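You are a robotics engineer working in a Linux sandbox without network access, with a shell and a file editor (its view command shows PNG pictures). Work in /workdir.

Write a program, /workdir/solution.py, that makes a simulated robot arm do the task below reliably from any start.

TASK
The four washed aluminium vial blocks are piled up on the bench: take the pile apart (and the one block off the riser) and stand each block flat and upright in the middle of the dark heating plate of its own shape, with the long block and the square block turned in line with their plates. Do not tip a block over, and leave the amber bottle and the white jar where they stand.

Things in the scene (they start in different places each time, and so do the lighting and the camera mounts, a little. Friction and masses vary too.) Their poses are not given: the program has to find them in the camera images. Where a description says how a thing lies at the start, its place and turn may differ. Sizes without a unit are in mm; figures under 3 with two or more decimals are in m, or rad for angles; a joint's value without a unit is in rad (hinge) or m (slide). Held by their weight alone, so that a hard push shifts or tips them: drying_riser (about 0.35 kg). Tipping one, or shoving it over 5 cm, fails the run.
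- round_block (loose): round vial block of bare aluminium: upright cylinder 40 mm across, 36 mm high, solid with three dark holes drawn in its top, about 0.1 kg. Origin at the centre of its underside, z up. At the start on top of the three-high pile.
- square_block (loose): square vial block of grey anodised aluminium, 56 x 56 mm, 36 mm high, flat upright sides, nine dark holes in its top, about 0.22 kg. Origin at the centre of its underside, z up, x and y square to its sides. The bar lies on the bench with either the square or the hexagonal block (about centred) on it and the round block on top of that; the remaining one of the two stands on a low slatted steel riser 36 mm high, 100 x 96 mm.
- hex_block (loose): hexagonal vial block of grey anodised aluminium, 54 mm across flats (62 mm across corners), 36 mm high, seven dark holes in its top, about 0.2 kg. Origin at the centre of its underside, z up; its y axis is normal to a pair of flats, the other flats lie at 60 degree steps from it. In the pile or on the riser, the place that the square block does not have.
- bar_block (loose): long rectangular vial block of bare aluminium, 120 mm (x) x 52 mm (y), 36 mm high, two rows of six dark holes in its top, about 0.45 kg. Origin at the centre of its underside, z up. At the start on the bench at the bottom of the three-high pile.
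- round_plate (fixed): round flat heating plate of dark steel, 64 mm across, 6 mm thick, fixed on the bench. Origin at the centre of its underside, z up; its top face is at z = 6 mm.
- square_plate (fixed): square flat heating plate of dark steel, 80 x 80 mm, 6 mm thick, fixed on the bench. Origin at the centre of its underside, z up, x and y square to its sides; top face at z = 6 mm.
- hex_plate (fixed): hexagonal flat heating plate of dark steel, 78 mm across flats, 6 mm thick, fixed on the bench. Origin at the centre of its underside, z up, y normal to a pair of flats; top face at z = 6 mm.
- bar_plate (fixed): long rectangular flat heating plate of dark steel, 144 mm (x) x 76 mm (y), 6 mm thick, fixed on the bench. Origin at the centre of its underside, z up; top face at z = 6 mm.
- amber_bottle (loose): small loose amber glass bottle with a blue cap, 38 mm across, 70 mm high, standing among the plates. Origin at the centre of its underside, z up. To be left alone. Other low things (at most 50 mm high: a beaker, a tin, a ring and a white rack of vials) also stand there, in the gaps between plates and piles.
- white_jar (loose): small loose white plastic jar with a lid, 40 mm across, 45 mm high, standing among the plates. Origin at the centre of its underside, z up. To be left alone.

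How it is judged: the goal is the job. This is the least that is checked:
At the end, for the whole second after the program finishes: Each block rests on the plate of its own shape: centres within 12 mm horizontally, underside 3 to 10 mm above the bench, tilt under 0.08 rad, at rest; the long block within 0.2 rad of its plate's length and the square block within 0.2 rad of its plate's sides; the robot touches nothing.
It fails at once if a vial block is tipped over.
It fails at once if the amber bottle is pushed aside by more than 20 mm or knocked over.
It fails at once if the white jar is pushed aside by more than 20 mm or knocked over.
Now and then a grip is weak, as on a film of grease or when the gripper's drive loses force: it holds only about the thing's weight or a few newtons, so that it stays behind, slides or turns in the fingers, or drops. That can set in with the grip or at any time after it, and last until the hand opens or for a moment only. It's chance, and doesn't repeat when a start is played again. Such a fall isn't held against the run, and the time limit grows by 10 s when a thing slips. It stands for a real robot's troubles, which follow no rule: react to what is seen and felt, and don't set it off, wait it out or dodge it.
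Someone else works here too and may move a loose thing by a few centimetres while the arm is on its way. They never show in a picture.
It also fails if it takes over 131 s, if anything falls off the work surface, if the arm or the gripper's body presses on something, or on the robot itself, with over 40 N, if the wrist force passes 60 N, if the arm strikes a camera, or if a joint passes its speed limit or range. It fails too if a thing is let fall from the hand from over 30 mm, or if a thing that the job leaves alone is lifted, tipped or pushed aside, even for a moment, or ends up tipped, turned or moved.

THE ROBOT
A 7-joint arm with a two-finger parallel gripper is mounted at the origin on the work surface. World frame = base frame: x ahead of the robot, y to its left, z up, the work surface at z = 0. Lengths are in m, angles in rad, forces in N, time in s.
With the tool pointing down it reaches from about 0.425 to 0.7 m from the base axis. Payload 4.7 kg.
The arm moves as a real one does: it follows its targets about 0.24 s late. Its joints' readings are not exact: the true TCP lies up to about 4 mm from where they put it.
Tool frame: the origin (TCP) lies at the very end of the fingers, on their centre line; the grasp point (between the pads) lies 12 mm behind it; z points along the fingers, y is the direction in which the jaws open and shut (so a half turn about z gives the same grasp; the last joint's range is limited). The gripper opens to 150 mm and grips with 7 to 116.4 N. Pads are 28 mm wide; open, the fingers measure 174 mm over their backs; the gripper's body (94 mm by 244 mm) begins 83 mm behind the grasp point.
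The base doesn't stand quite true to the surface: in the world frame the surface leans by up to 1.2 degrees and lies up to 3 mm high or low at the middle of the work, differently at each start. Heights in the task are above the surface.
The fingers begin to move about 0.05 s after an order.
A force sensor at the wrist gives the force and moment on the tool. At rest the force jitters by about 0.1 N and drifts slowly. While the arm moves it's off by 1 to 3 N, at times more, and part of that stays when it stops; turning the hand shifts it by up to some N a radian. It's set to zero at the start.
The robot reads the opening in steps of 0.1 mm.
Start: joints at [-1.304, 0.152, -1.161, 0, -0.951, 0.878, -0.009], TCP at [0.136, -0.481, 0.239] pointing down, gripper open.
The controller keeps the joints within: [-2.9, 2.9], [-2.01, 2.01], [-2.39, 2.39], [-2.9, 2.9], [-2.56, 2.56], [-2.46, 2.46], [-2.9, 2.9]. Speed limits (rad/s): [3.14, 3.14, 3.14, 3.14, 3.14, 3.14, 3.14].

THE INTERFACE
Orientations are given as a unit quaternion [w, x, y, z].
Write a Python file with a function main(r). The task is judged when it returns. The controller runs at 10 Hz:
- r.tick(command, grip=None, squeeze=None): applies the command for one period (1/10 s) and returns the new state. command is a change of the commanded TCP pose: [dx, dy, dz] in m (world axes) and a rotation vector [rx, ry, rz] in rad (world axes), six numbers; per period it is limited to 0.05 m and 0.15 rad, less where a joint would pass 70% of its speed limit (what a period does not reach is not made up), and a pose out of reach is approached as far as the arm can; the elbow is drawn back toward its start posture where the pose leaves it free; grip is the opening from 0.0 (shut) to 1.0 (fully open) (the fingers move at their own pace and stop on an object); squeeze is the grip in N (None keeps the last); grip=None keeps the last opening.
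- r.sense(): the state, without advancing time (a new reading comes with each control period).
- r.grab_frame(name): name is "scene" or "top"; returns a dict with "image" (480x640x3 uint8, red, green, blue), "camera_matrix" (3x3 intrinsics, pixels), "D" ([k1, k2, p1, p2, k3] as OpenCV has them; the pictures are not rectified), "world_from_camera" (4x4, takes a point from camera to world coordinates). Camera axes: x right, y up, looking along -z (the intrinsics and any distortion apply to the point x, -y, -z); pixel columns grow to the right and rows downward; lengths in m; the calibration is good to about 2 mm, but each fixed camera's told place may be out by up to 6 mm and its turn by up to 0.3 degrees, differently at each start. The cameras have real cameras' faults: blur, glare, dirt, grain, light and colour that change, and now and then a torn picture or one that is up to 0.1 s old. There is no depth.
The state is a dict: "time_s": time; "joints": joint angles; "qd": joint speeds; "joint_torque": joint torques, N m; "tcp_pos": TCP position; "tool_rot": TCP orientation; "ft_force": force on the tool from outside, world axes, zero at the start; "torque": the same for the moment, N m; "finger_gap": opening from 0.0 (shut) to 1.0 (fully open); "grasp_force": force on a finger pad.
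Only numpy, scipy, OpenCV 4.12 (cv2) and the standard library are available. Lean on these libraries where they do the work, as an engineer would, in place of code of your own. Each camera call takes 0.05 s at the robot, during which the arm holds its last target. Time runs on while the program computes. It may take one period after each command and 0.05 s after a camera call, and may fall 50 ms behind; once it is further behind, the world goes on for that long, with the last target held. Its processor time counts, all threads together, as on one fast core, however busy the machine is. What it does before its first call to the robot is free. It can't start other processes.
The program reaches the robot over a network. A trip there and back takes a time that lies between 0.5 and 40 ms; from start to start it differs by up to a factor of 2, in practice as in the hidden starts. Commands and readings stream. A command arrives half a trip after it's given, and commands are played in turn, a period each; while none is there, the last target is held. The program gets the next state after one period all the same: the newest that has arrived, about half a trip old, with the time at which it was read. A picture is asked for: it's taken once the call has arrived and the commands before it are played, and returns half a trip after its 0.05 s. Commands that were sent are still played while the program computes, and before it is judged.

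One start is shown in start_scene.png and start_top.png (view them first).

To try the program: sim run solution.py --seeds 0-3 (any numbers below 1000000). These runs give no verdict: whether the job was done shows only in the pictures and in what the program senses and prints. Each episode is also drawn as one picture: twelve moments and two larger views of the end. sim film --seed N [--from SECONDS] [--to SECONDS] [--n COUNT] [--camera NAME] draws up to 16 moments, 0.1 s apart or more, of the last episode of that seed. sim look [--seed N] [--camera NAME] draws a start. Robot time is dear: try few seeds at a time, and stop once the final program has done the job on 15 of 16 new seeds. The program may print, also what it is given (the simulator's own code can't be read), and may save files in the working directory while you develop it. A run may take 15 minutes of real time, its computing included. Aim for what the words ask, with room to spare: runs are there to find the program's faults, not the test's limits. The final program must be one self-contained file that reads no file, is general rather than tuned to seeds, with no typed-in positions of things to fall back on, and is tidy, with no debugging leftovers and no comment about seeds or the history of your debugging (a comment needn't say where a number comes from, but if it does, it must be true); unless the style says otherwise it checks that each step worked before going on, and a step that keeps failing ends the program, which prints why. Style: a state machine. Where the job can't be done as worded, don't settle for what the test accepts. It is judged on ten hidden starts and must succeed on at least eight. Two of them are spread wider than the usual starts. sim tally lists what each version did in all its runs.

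```bash
cd /workdir; ls -la; sim --help; nproc; python3 --version
```

View /workdir/start_scene.png

View /workdir/start_top.png

```text
total 716
drwxr-xr-x  3 agent agent   4096 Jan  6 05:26 .
drwxr-xr-x 23 root  root    4096 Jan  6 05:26 ..
drwxr-xr-x  2 agent agent   4096 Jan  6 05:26 pics
-rw-r--r--  1 agent agent 384700 Jan  1  1970 start_scene.png
-rw-r--r--  1 agent agent 335151 Jan  1  1970 start_top.png
usage: sim [-h] {run,look,film,tally} ...

positional arguments:
  {run,look,film,tally}

options:
  -h, --help            show this help message and exit
4
Python 3.13.15
```

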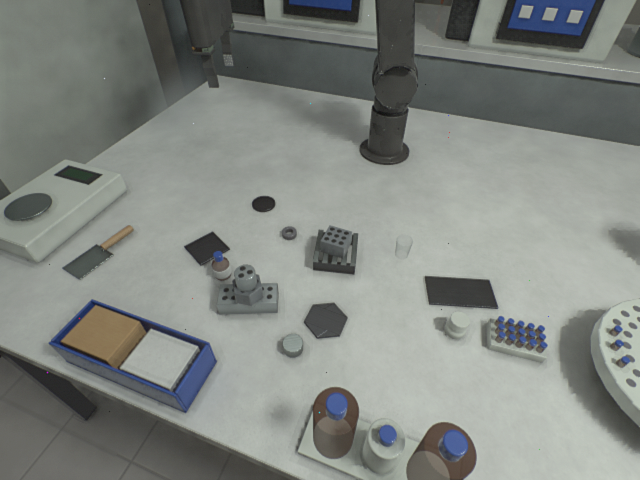

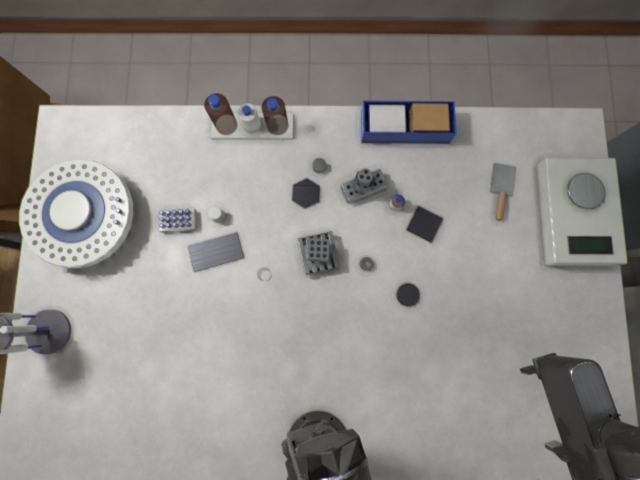

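```bash
cd /workdir; for c in run look film tally; do sim $c --help; done; ls pics; python3 -c "import cv2,scipy,numpy;print(cv2.__version__,scipy.__version__,numpy.__version__)"; pip list 2>/dev/null
```

```text
usage: sim run [-h] [--seeds SEEDS] [--film] program

positional arguments:
  program

options:
  -h, --help     show this help message and exit
  --seeds SEEDS
  --film
usage: sim look [-h] [--seed SEED] [--camera CAMERA]

options:
  -h, --help       show this help message and exit
  --seed SEED
  --camera CAMERA
usage: sim film [-h] [--seed SEED] [--from START] [--to STOP] [--n N]
                [--camera CAMERA]

options:
  -h, --help       show this help message and exit
  --seed SEED
  --from START
  --to STOP
  --n N
  --camera CAMERA
usage: sim tally [-h] [program]

positional arguments:
  program

options:
  -h, --help  show this help message and exit
4.12.0 1.16.1 2.3.5
```

```bash
cd /workdir; mkdir -p data dev; cat > dev/cap.py <<'E'
import numpy as np, pickle, time, os
def main(r):
    s=r.sense(); print(s)
    out={'scene':[], 'top':[]}
    for i in range(5):
        for n in out: out[n].append(r.grab_frame(n))
    print(r.sense()['time_s'])
    for n in out:
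        f=out[n][0]; print(n,{k:np.round(v,4).tolist() for k,v in f.items() if k!='image'})
    k=len(os.listdir('/workdir/data'))
    pickle.dump(out,open('/workdir/data/cap_%d.pkl'%time.time_ns(),'wb'))
E
time sim run dev/cap.py --seeds 0-1; ls data pics
```

```text
seed 0: ran (1.84 s)
  peaks (forces smoothed over 0.04 s; joint_speed as a share of its limit): {'wrist_N': 4.21, 'joint_speed': 0.01}
  printed:
    {'time_s': 0.0, 'joints': array([-1.30221307,  0.15906128, -1.17170277,  0.00448226, -0.9564669 ,
            0.87433623, -0.0093286 ]), 'qd': array([-0.0041446 , -0.01790881,  0.01236176, -0.00329096,  0.00631557,
            0.01847548,  0.00076412]), 'joint_torque': array([-1.10014283e-01, -2.84136519e+01,  2.29084719e+01, -9.09085916e-01,
            2.86072263e+00,  1.15541857e-01,  6.33275840e-03]), 'tcp_pos': array([ 0.13775614, -0.4756392 ,  0.22943032]), 'tool_rot': array([-0.00659145,  0.60187613,  0.79852406,  0.00781086]), 'ft_force': array([0., 0., 0.]), 'torque': array([-0.00401283, -0.00259565, -0.00603593]), 'grasp_force': 0.0, 'finger_gap': 1.0004001066951185}
    0.5417
    scene {'camera_matrix': [[367.68, 0.0, 319.5], [0.0, 367.68, 239.5], [0.0, 0.0, 1.0]], 'D': [0.0, 0.0, 0.0, 0.0, 0.0], 'world_from_camera': [[-0.2973, -0.6814, 0.6688, 1.0735], [0.9546, -0.2253, 0.1947, 0.1523], [0.018, 0.6964, 0.7175, 0.6557], [0.0, 0.0, 0.0, 1.0]]}
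    top {'camera_matrix': [[434.88, 0.0, 322.87], [0.0, 434.32, 239.47], [0.0, 0.0, 1.0]], 'D': [-0.0541, 0.0611, -0.001, -0.0001, -0.0206], 'world_from_camera': [[-0.0073, 0.9834, -0.1812, 0.3314], [-0.9999, -0.0089, -0.0079, -0.0315], [-0.0093, 0.1811, 0.9834, 1.1972], [0.0, 0.0, 0.0, 1.0]]}
seed 1: ran (1.83 s)
  peaks (forces smoothed over 0.04 s; joint_speed as a share of its limit): {'wrist_N': 4.03, 'joint_speed': 0.01}
  printed:
    {'time_s': 0.0, 'joints': array([-1.30983897,  0.15913869, -1.17163337,  0.00446787, -0.95631394,
            0.8746242 , -0.00854337]), 'qd': array([ 0.00370245, -0.01190953,  0.02349905,  0.00324487,  0.00514486,
            0.02815364,  0.00051974]), 'joint_torque': array([ 4.98332723e-01, -2.86767805e+01,  2.28366405e+01, -8.14736680e-01,
            2.77744613e+00,  3.61383411e-02,  5.95753444e-03]), 'tcp_pos': array([ 0.13411511, -0.47666399,  0.22943687]), 'tool_rot': array([-0.00662552,  0.60522992,  0.79598422,  0.00787162]), 'ft_force': array([0., 0., 0.]), 'torque': array([ 0.00595632, -0.01362778,  0.00403192]), 'grasp_force': 0.0, 'finger_gap': 1.0004001066951185}
    0.5333
    scene {'camera_matrix': [[367.68, 0.0, 319.5], [0.0, 367.68, 239.5], [0.0, 0.0, 1.0]], 'D': [0.0, 0.0, 0.0, 0.0, 0.0], 'world_from_camera': [[-0.2455, -0.665, 0.7054, 1.0861], [0.9693, -0.1761, 0.1714, 0.1389], [0.0103, 0.7258, 0.6878, 0.6036], [0.0, 0.0, 0.0, 1.0]]}
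    top {'camera_matrix': [[434.88, 0.0, 322.87], [0.0, 434.32, 239.47], [0.0, 0.0, 1.0]], 'D': [-0.0541, 0.0611, -0.001, -0.0001, -0.0206], 'world_from_camera': [[-0.0199, 0.9846, -0.1734, 0.3336], [-0.9998, -0.0201, 0.0004, -0.0062], [-0.0031, 0.1734, 0.9848, 1.219], [0.0, 0.0, 0.0, 1.0]]}
2 run
data:
cap_1799213312398354269.pkl
cap_1799213312425457508.pkl

pics:

real	0m7.650s
user	0m0.022s
sys	0m0.013s
```

```bash
cd /workdir; sed -i '/print/d' dev/cap.py; sed -i 's/^    for n in out:$//; /f=out\[n\]/d; s/^    out=/    out=/' dev/cap.py; cat dev/cap.py; sim run dev/cap.py --seeds 2-23 | grep -c ran; ls data pics; ls /workdir
```

```text
import numpy as np, pickle, time, os
def main(r):
    out={'scene':[], 'top':[]}
    for i in range(5):
        for n in out: out[n].append(r.grab_frame(n))

    k=len(os.listdir('/workdir/data'))
    pickle.dump(out,open('/workdir/data/cap_%d.pkl'%time.time_ns(),'wb'))
22
data:
cap_1799213312398354269.pkl
cap_1799213312425457508.pkl
cap_1799213328719804827.pkl
cap_1799213328728169436.pkl
cap_1799213328908214895.pkl
cap_1799213329329966930.pkl
cap_1799213337683766252.pkl
cap_1799213337734808319.pkl
cap_1799213338079987719.pkl
cap_1799213338506564873.pkl
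cap_1799213346805128579.pkl
cap_1799213346985374568.pkl
cap_1799213347142705008.pkl
cap_1799213348274865361.pkl
cap_1799213355980766322.pkl
cap_1799213356362306989.pkl
cap_1799213356730229097.pkl
cap_1799213357508067691.pkl
cap_1799213364676670093.pkl
cap_1799213365739666190.pkl
cap_1799213365758771299.pkl
cap_1799213366475660916.pkl
cap_1799213371033027134.pkl
cap_1799213372233609283.pkl

pics:
data
dev
pics
start_scene.png
start_top.png
```

```bash
cd /workdir; cat > dev/common.py <<'E'
import numpy as np, cv2, pickle, glob
F=sorted(glob.glob('/workdir/data/cap_*.pkl'))
def load(i): return pickle.load(open(F[i],'rb'))
def proj(f,P):
    T=np.linalg.inv(np.array(f['world_from_camera'])); Q=(P@T[:3,:3].T+T[:3,3])*[1,-1,-1]
    return cv2.projectPoints(Q.reshape(-1,3),np.zeros(3),np.zeros(3),np.array(f['camera_matrix']),np.array(f['D']))[0].reshape(P.shape[:-1]+(2,))
def ortho(f,img,z=0.006,res=0.001,x=(0.3,0.8),y=(-0.45,0.45)):
    X,Y=np.meshgrid(np.arange(x[1],x[0],-res),np.arange(y[1],y[0],-res),indexing='ij')
    uv=proj(f,np.stack([X,Y,X*0+z],-1)).astype(np.float32)
    return cv2.remap(img,uv[...,0],uv[...,1],cv2.INTER_CUBIC)
def med(fs): return np.median([f['image'] for f in fs],0).astype(np.uint8)
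E
cat > dev/v1.py <<'E'
from common import *
for g in range(4):
    rows=[]
    for i in range(g*6,g*6+6):
        d=load(i)
        rows.append(np.hstack([ortho(d[n][0],med(d[n]),res=0.00125) for n in ('top','scene')]))
    cv2.imwrite(f'/workdir/pics/o{g}a.png',np.vstack(rows[:3])[...,::-1])
    cv2.imwrite(f'/workdir/pics/o{g}b.png',np.vstack(rows[3:])[...,::-1])
E
cd dev; python3 v1.py
```

View /workdir/pics/o0a.png

View /workdir/pics/o0b.png

View /workdir/pics/o1a.png

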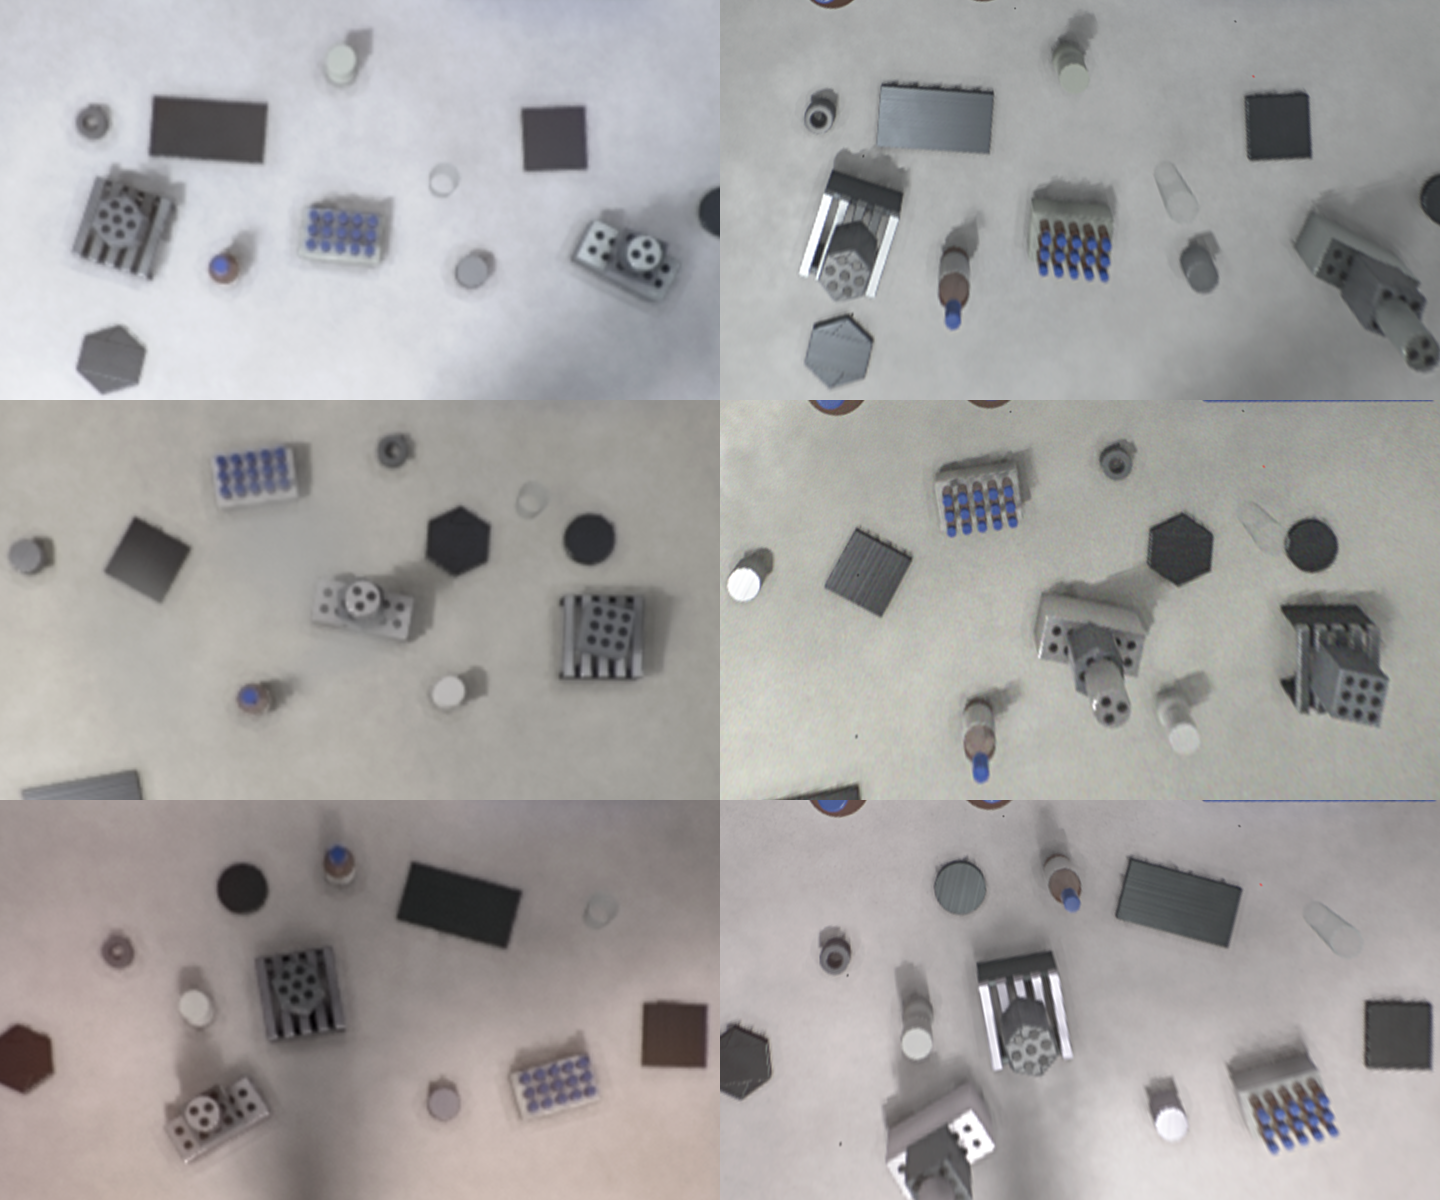

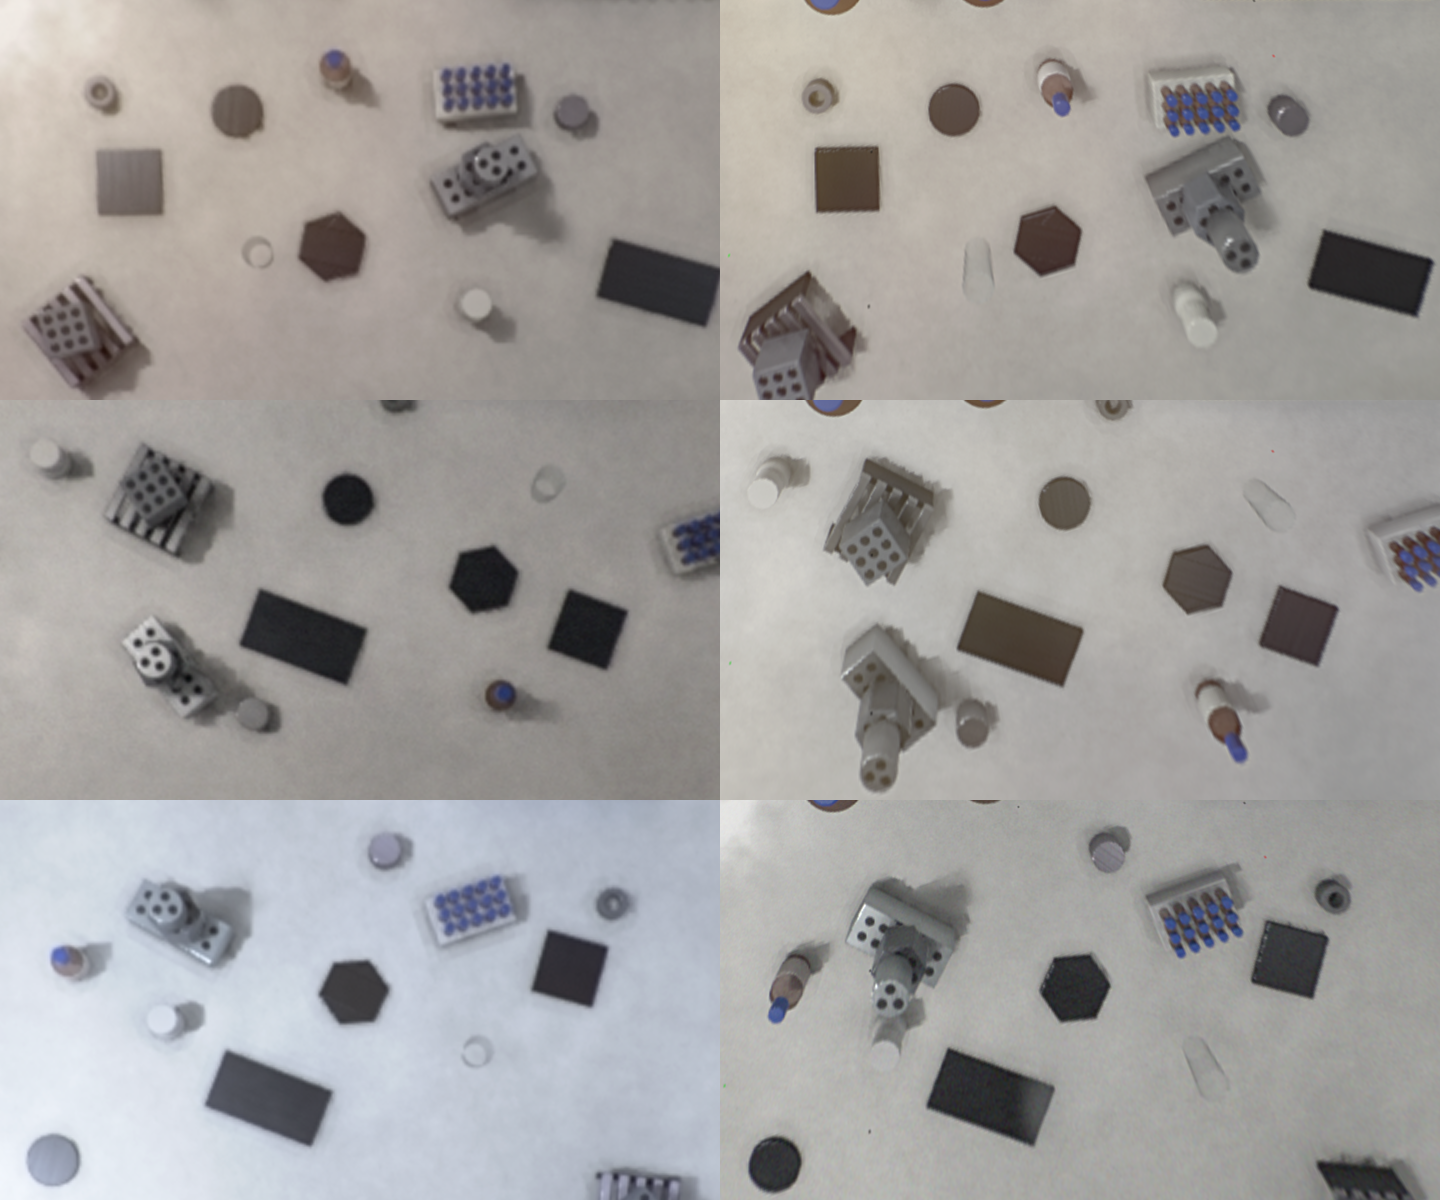

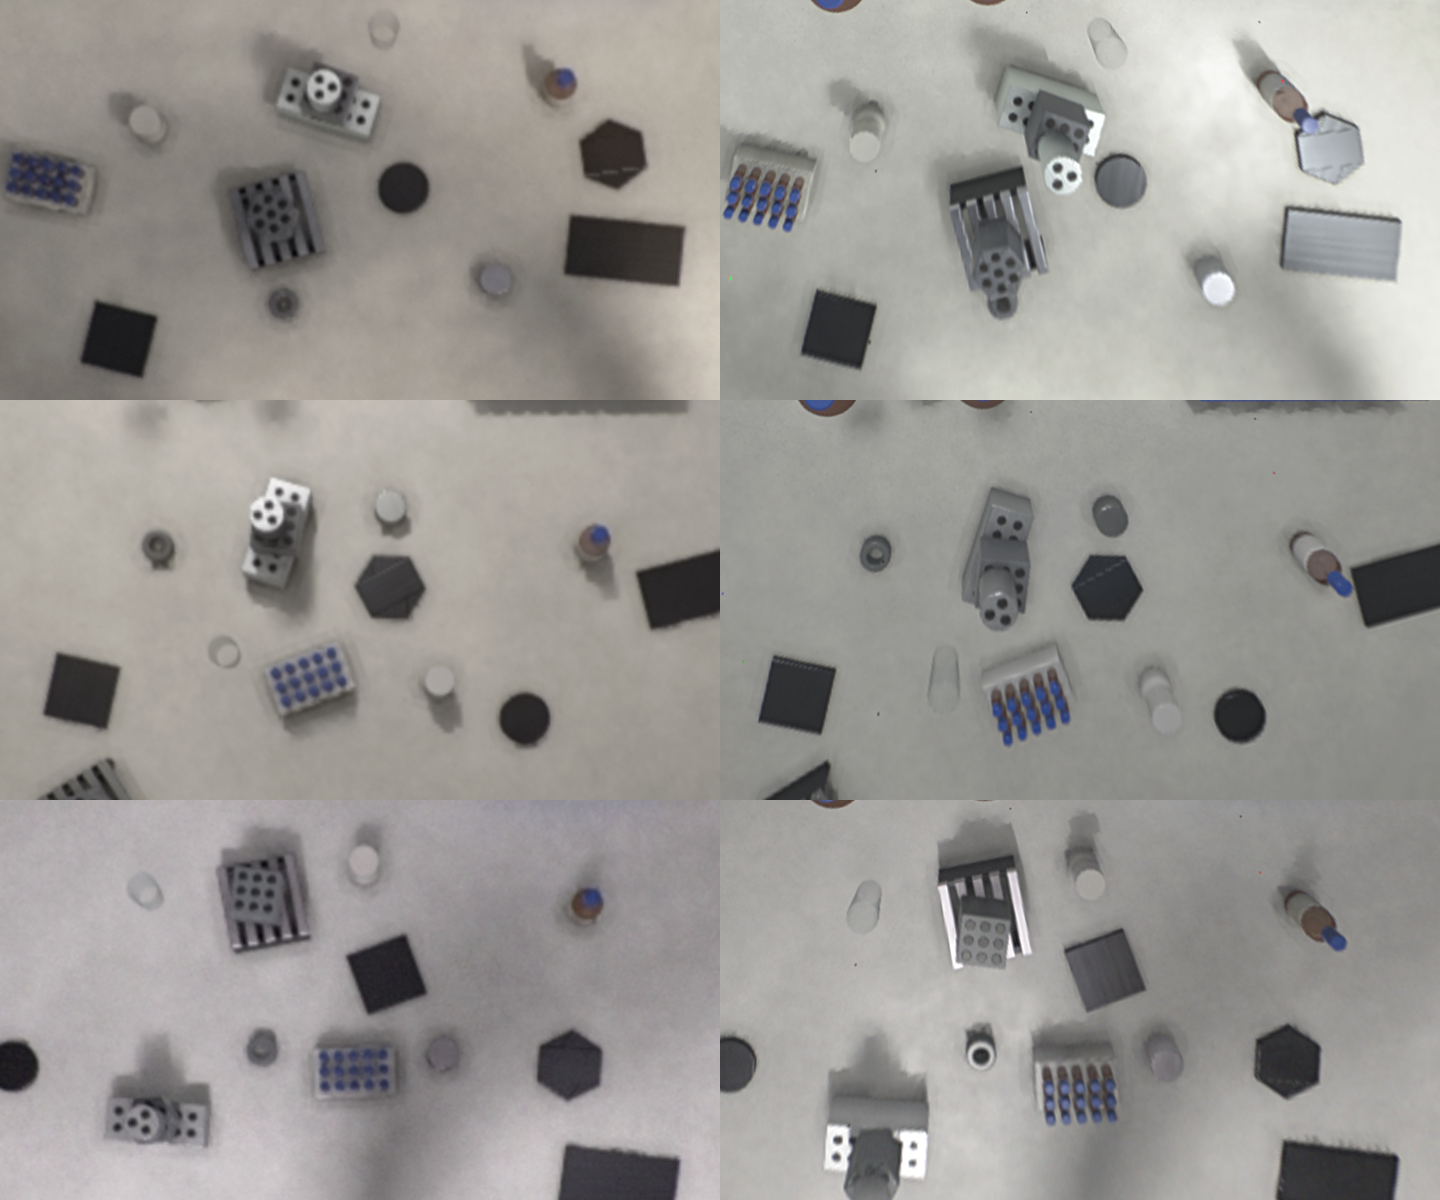

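```bash
cd /workdir/dev; cat > v1.py <<'E'
from common import *
for g in range(2):
    rows=[]
    for i in range(g*12,g*12+12):
        d=load(i)
        o=ortho(d['top'][0],med(d['top']),res=0.002,x=(0.1,0.85),y=(-0.65,0.65))
        for R in (0.425,0.7): cv2.circle(o,(325,425),int(R/0.002),(255,0,0),1)
        cv2.putText(o,str(i),(5,20),0,.7,(255,0,0),2)
        rows.append(o)
    cv2.imwrite(f'/workdir/pics/o{g}.png',np.vstack([np.hstack(rows[k:k+3]) for k in range(0,12,3)])[...,::-1])
d=load(4)
cv2.imwrite('/workdir/pics/raw.png',np.vstack([np.hstack([d[n][k]['image'] for k in range(3)]) for n in d])[...,::-1])
E
python3 v1.py
```

View /workdir/pics/o0.png

View /workdir/pics/o1.png

View /workdir/pics/raw.png

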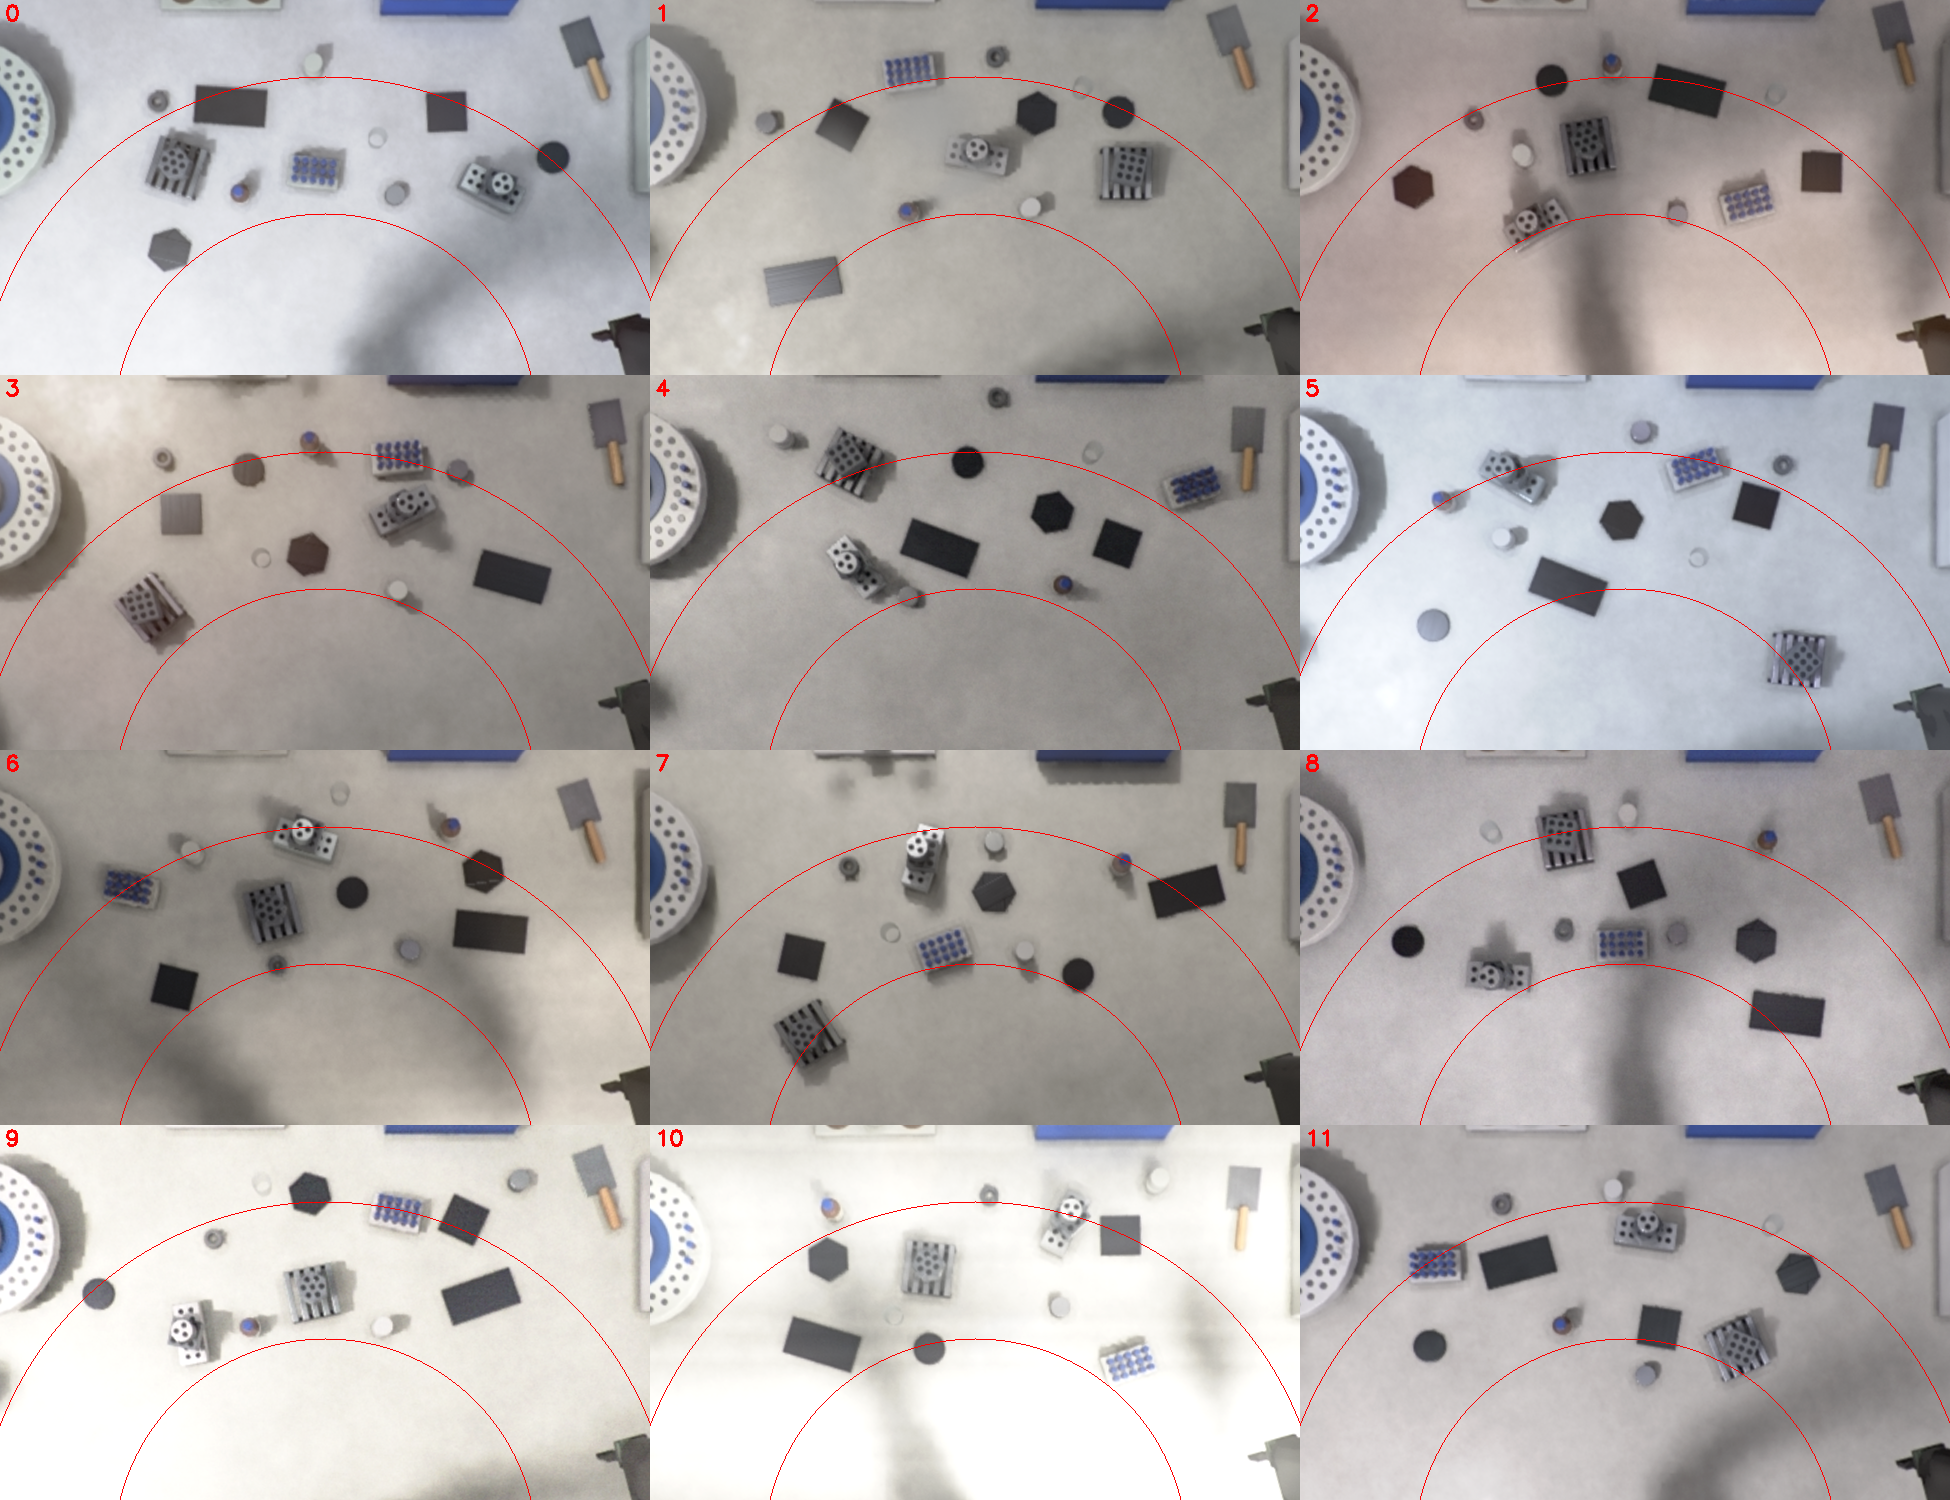

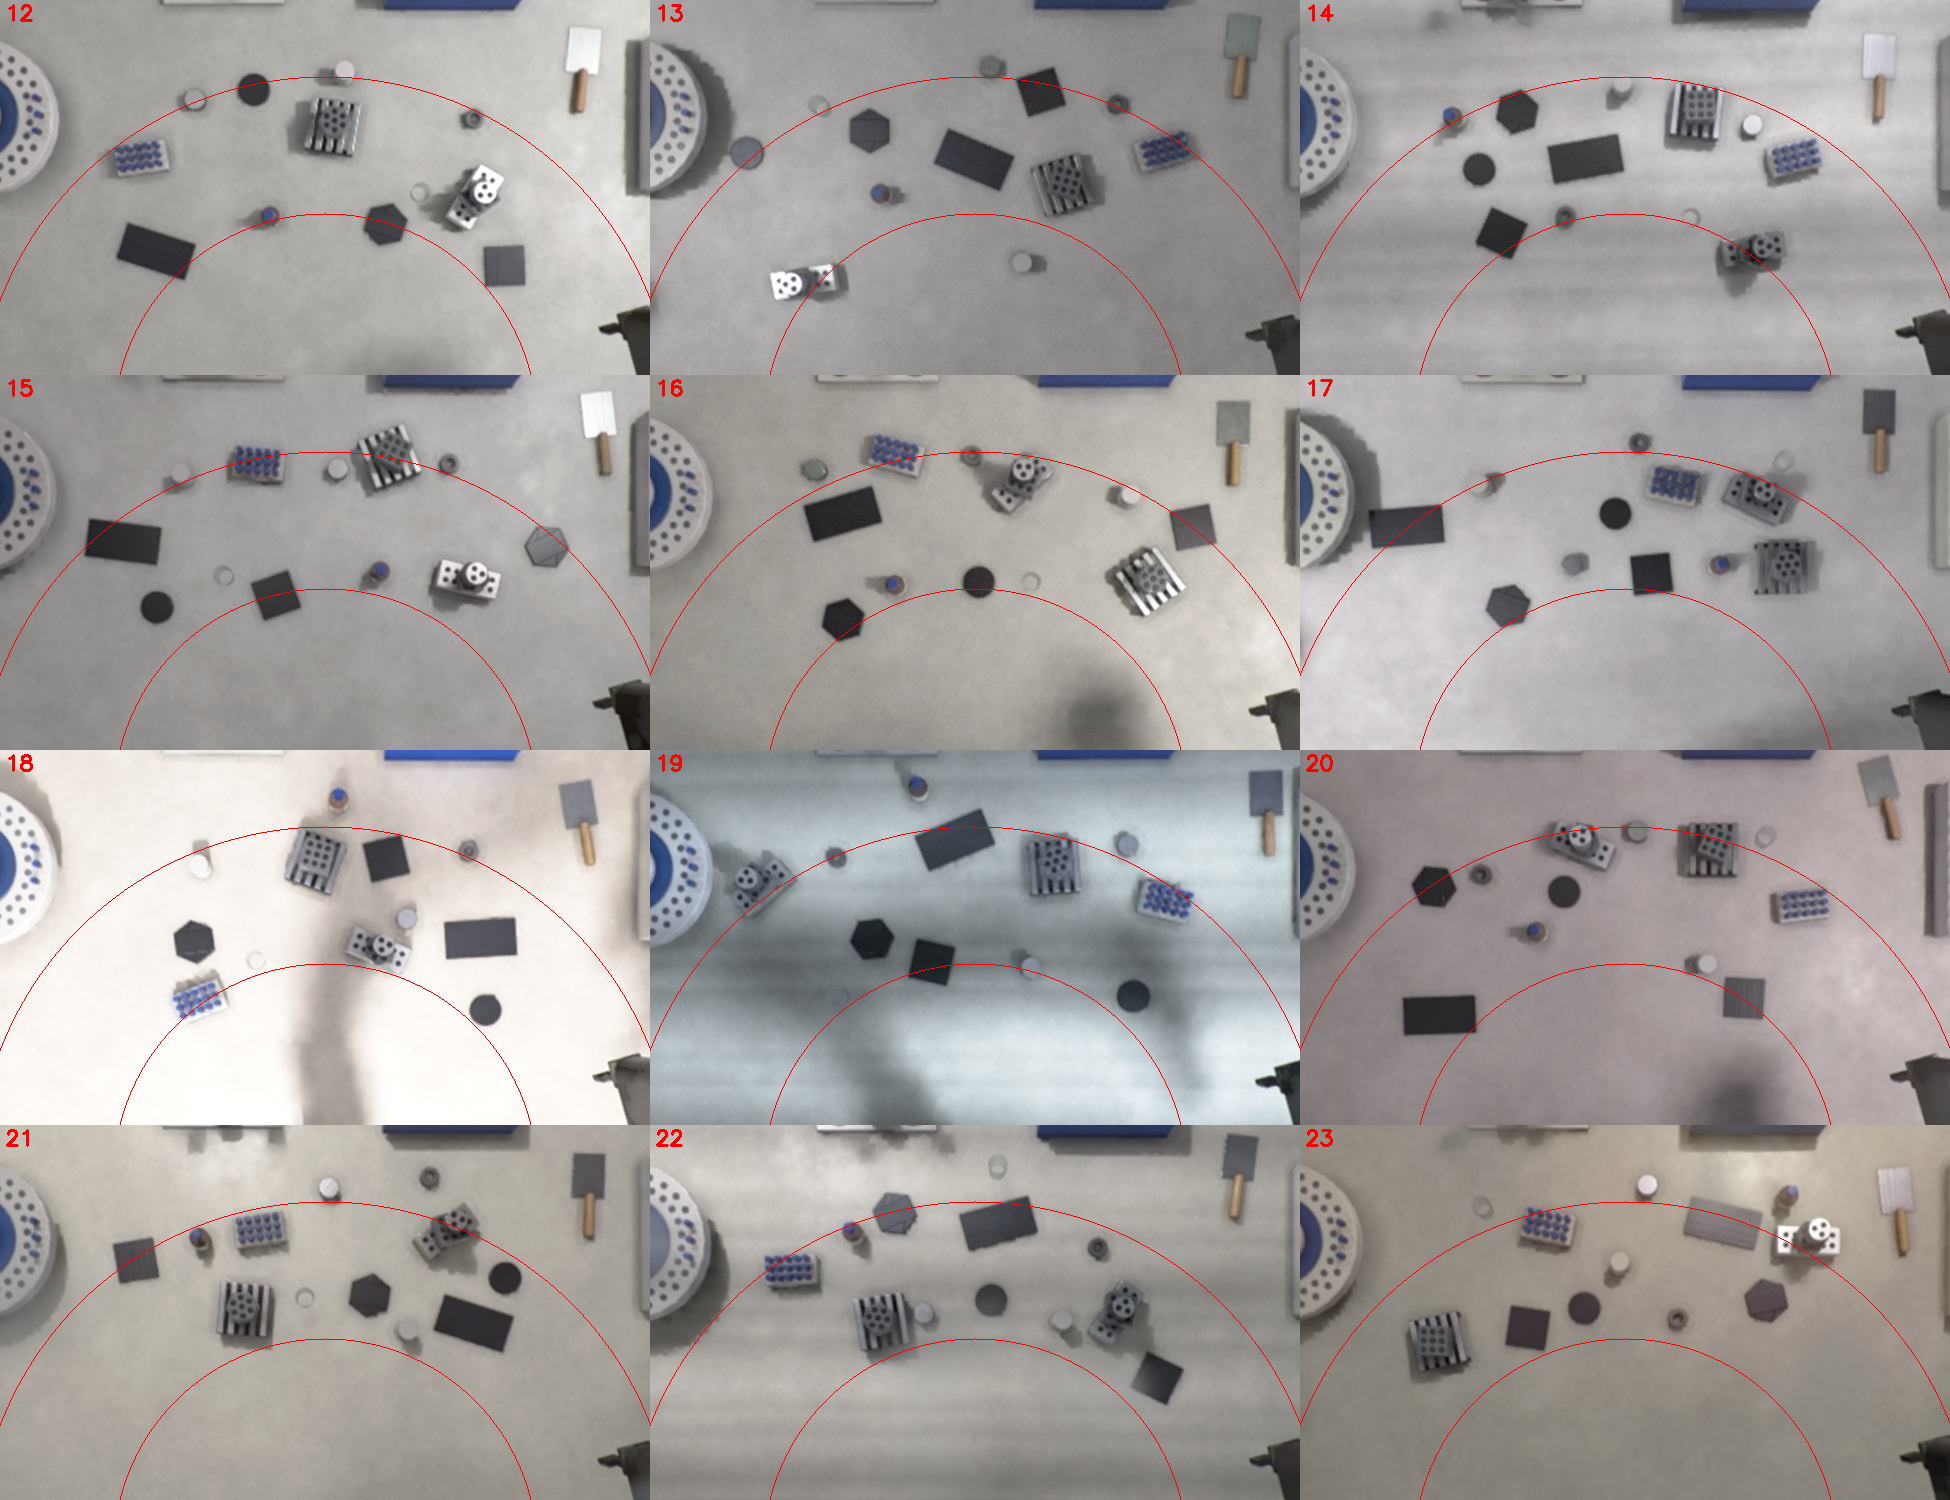

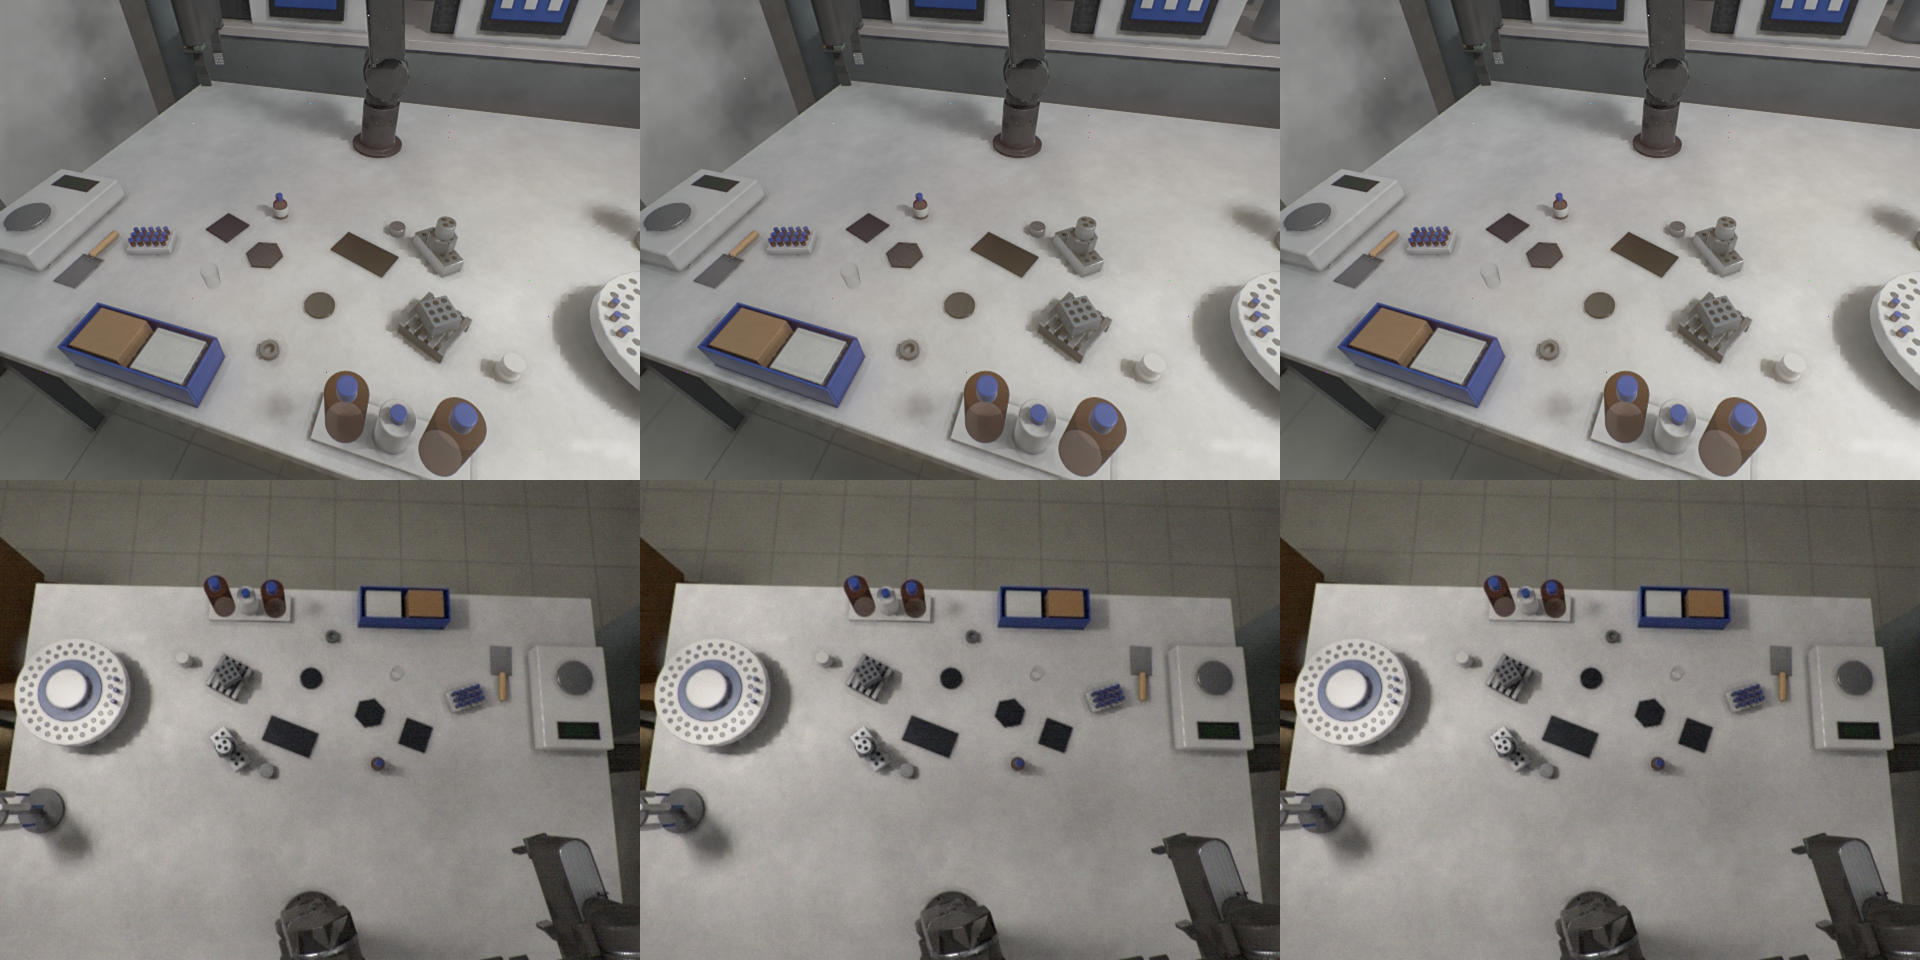

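```bash
cd /workdir/dev; cat > v2.py <<'E'
from common import *
def c(i,px,py,z):
    d=load(i); x=0.85-py*.002; y=0.65-px*.002
    f=d['top'][0]; C=np.array(f['world_from_camera'])[:3,3]
    P=np.array([x,y,.006]); P=P+(C-P)*(z-.006)/(C[2]-.006)
    return np.vstack([ortho(d[n][0],med(d[n]),z=z,res=0.0004,x=(P[0]-.08,P[0]+.0799),y=(P[1]-.08,P[1]+.0799))[:400,:400] for n in ('top','scene')])
cv2.imwrite('/workdir/pics/z.png',np.hstack([c(6,303,82,.108),c(6,272,163,.072),c(1,480,165,.072),c(6,305,88,.036)])[...,::-1])
d=load(0)
cv2.imwrite('/workdir/pics/g.png',np.hstack([cv2.resize(med(d['scene'])[0:120,150:290],None,fx=5,fy=5,interpolation=cv2.INTER_CUBIC),cv2.resize(med(d['top'])[340:460,490:630],None,fx=5,fy=5,interpolation=cv2.INTER_CUBIC)])[...,::-1])
E
python3 v2.py
```

View /workdir/pics/z.png

View /workdir/pics/g.png

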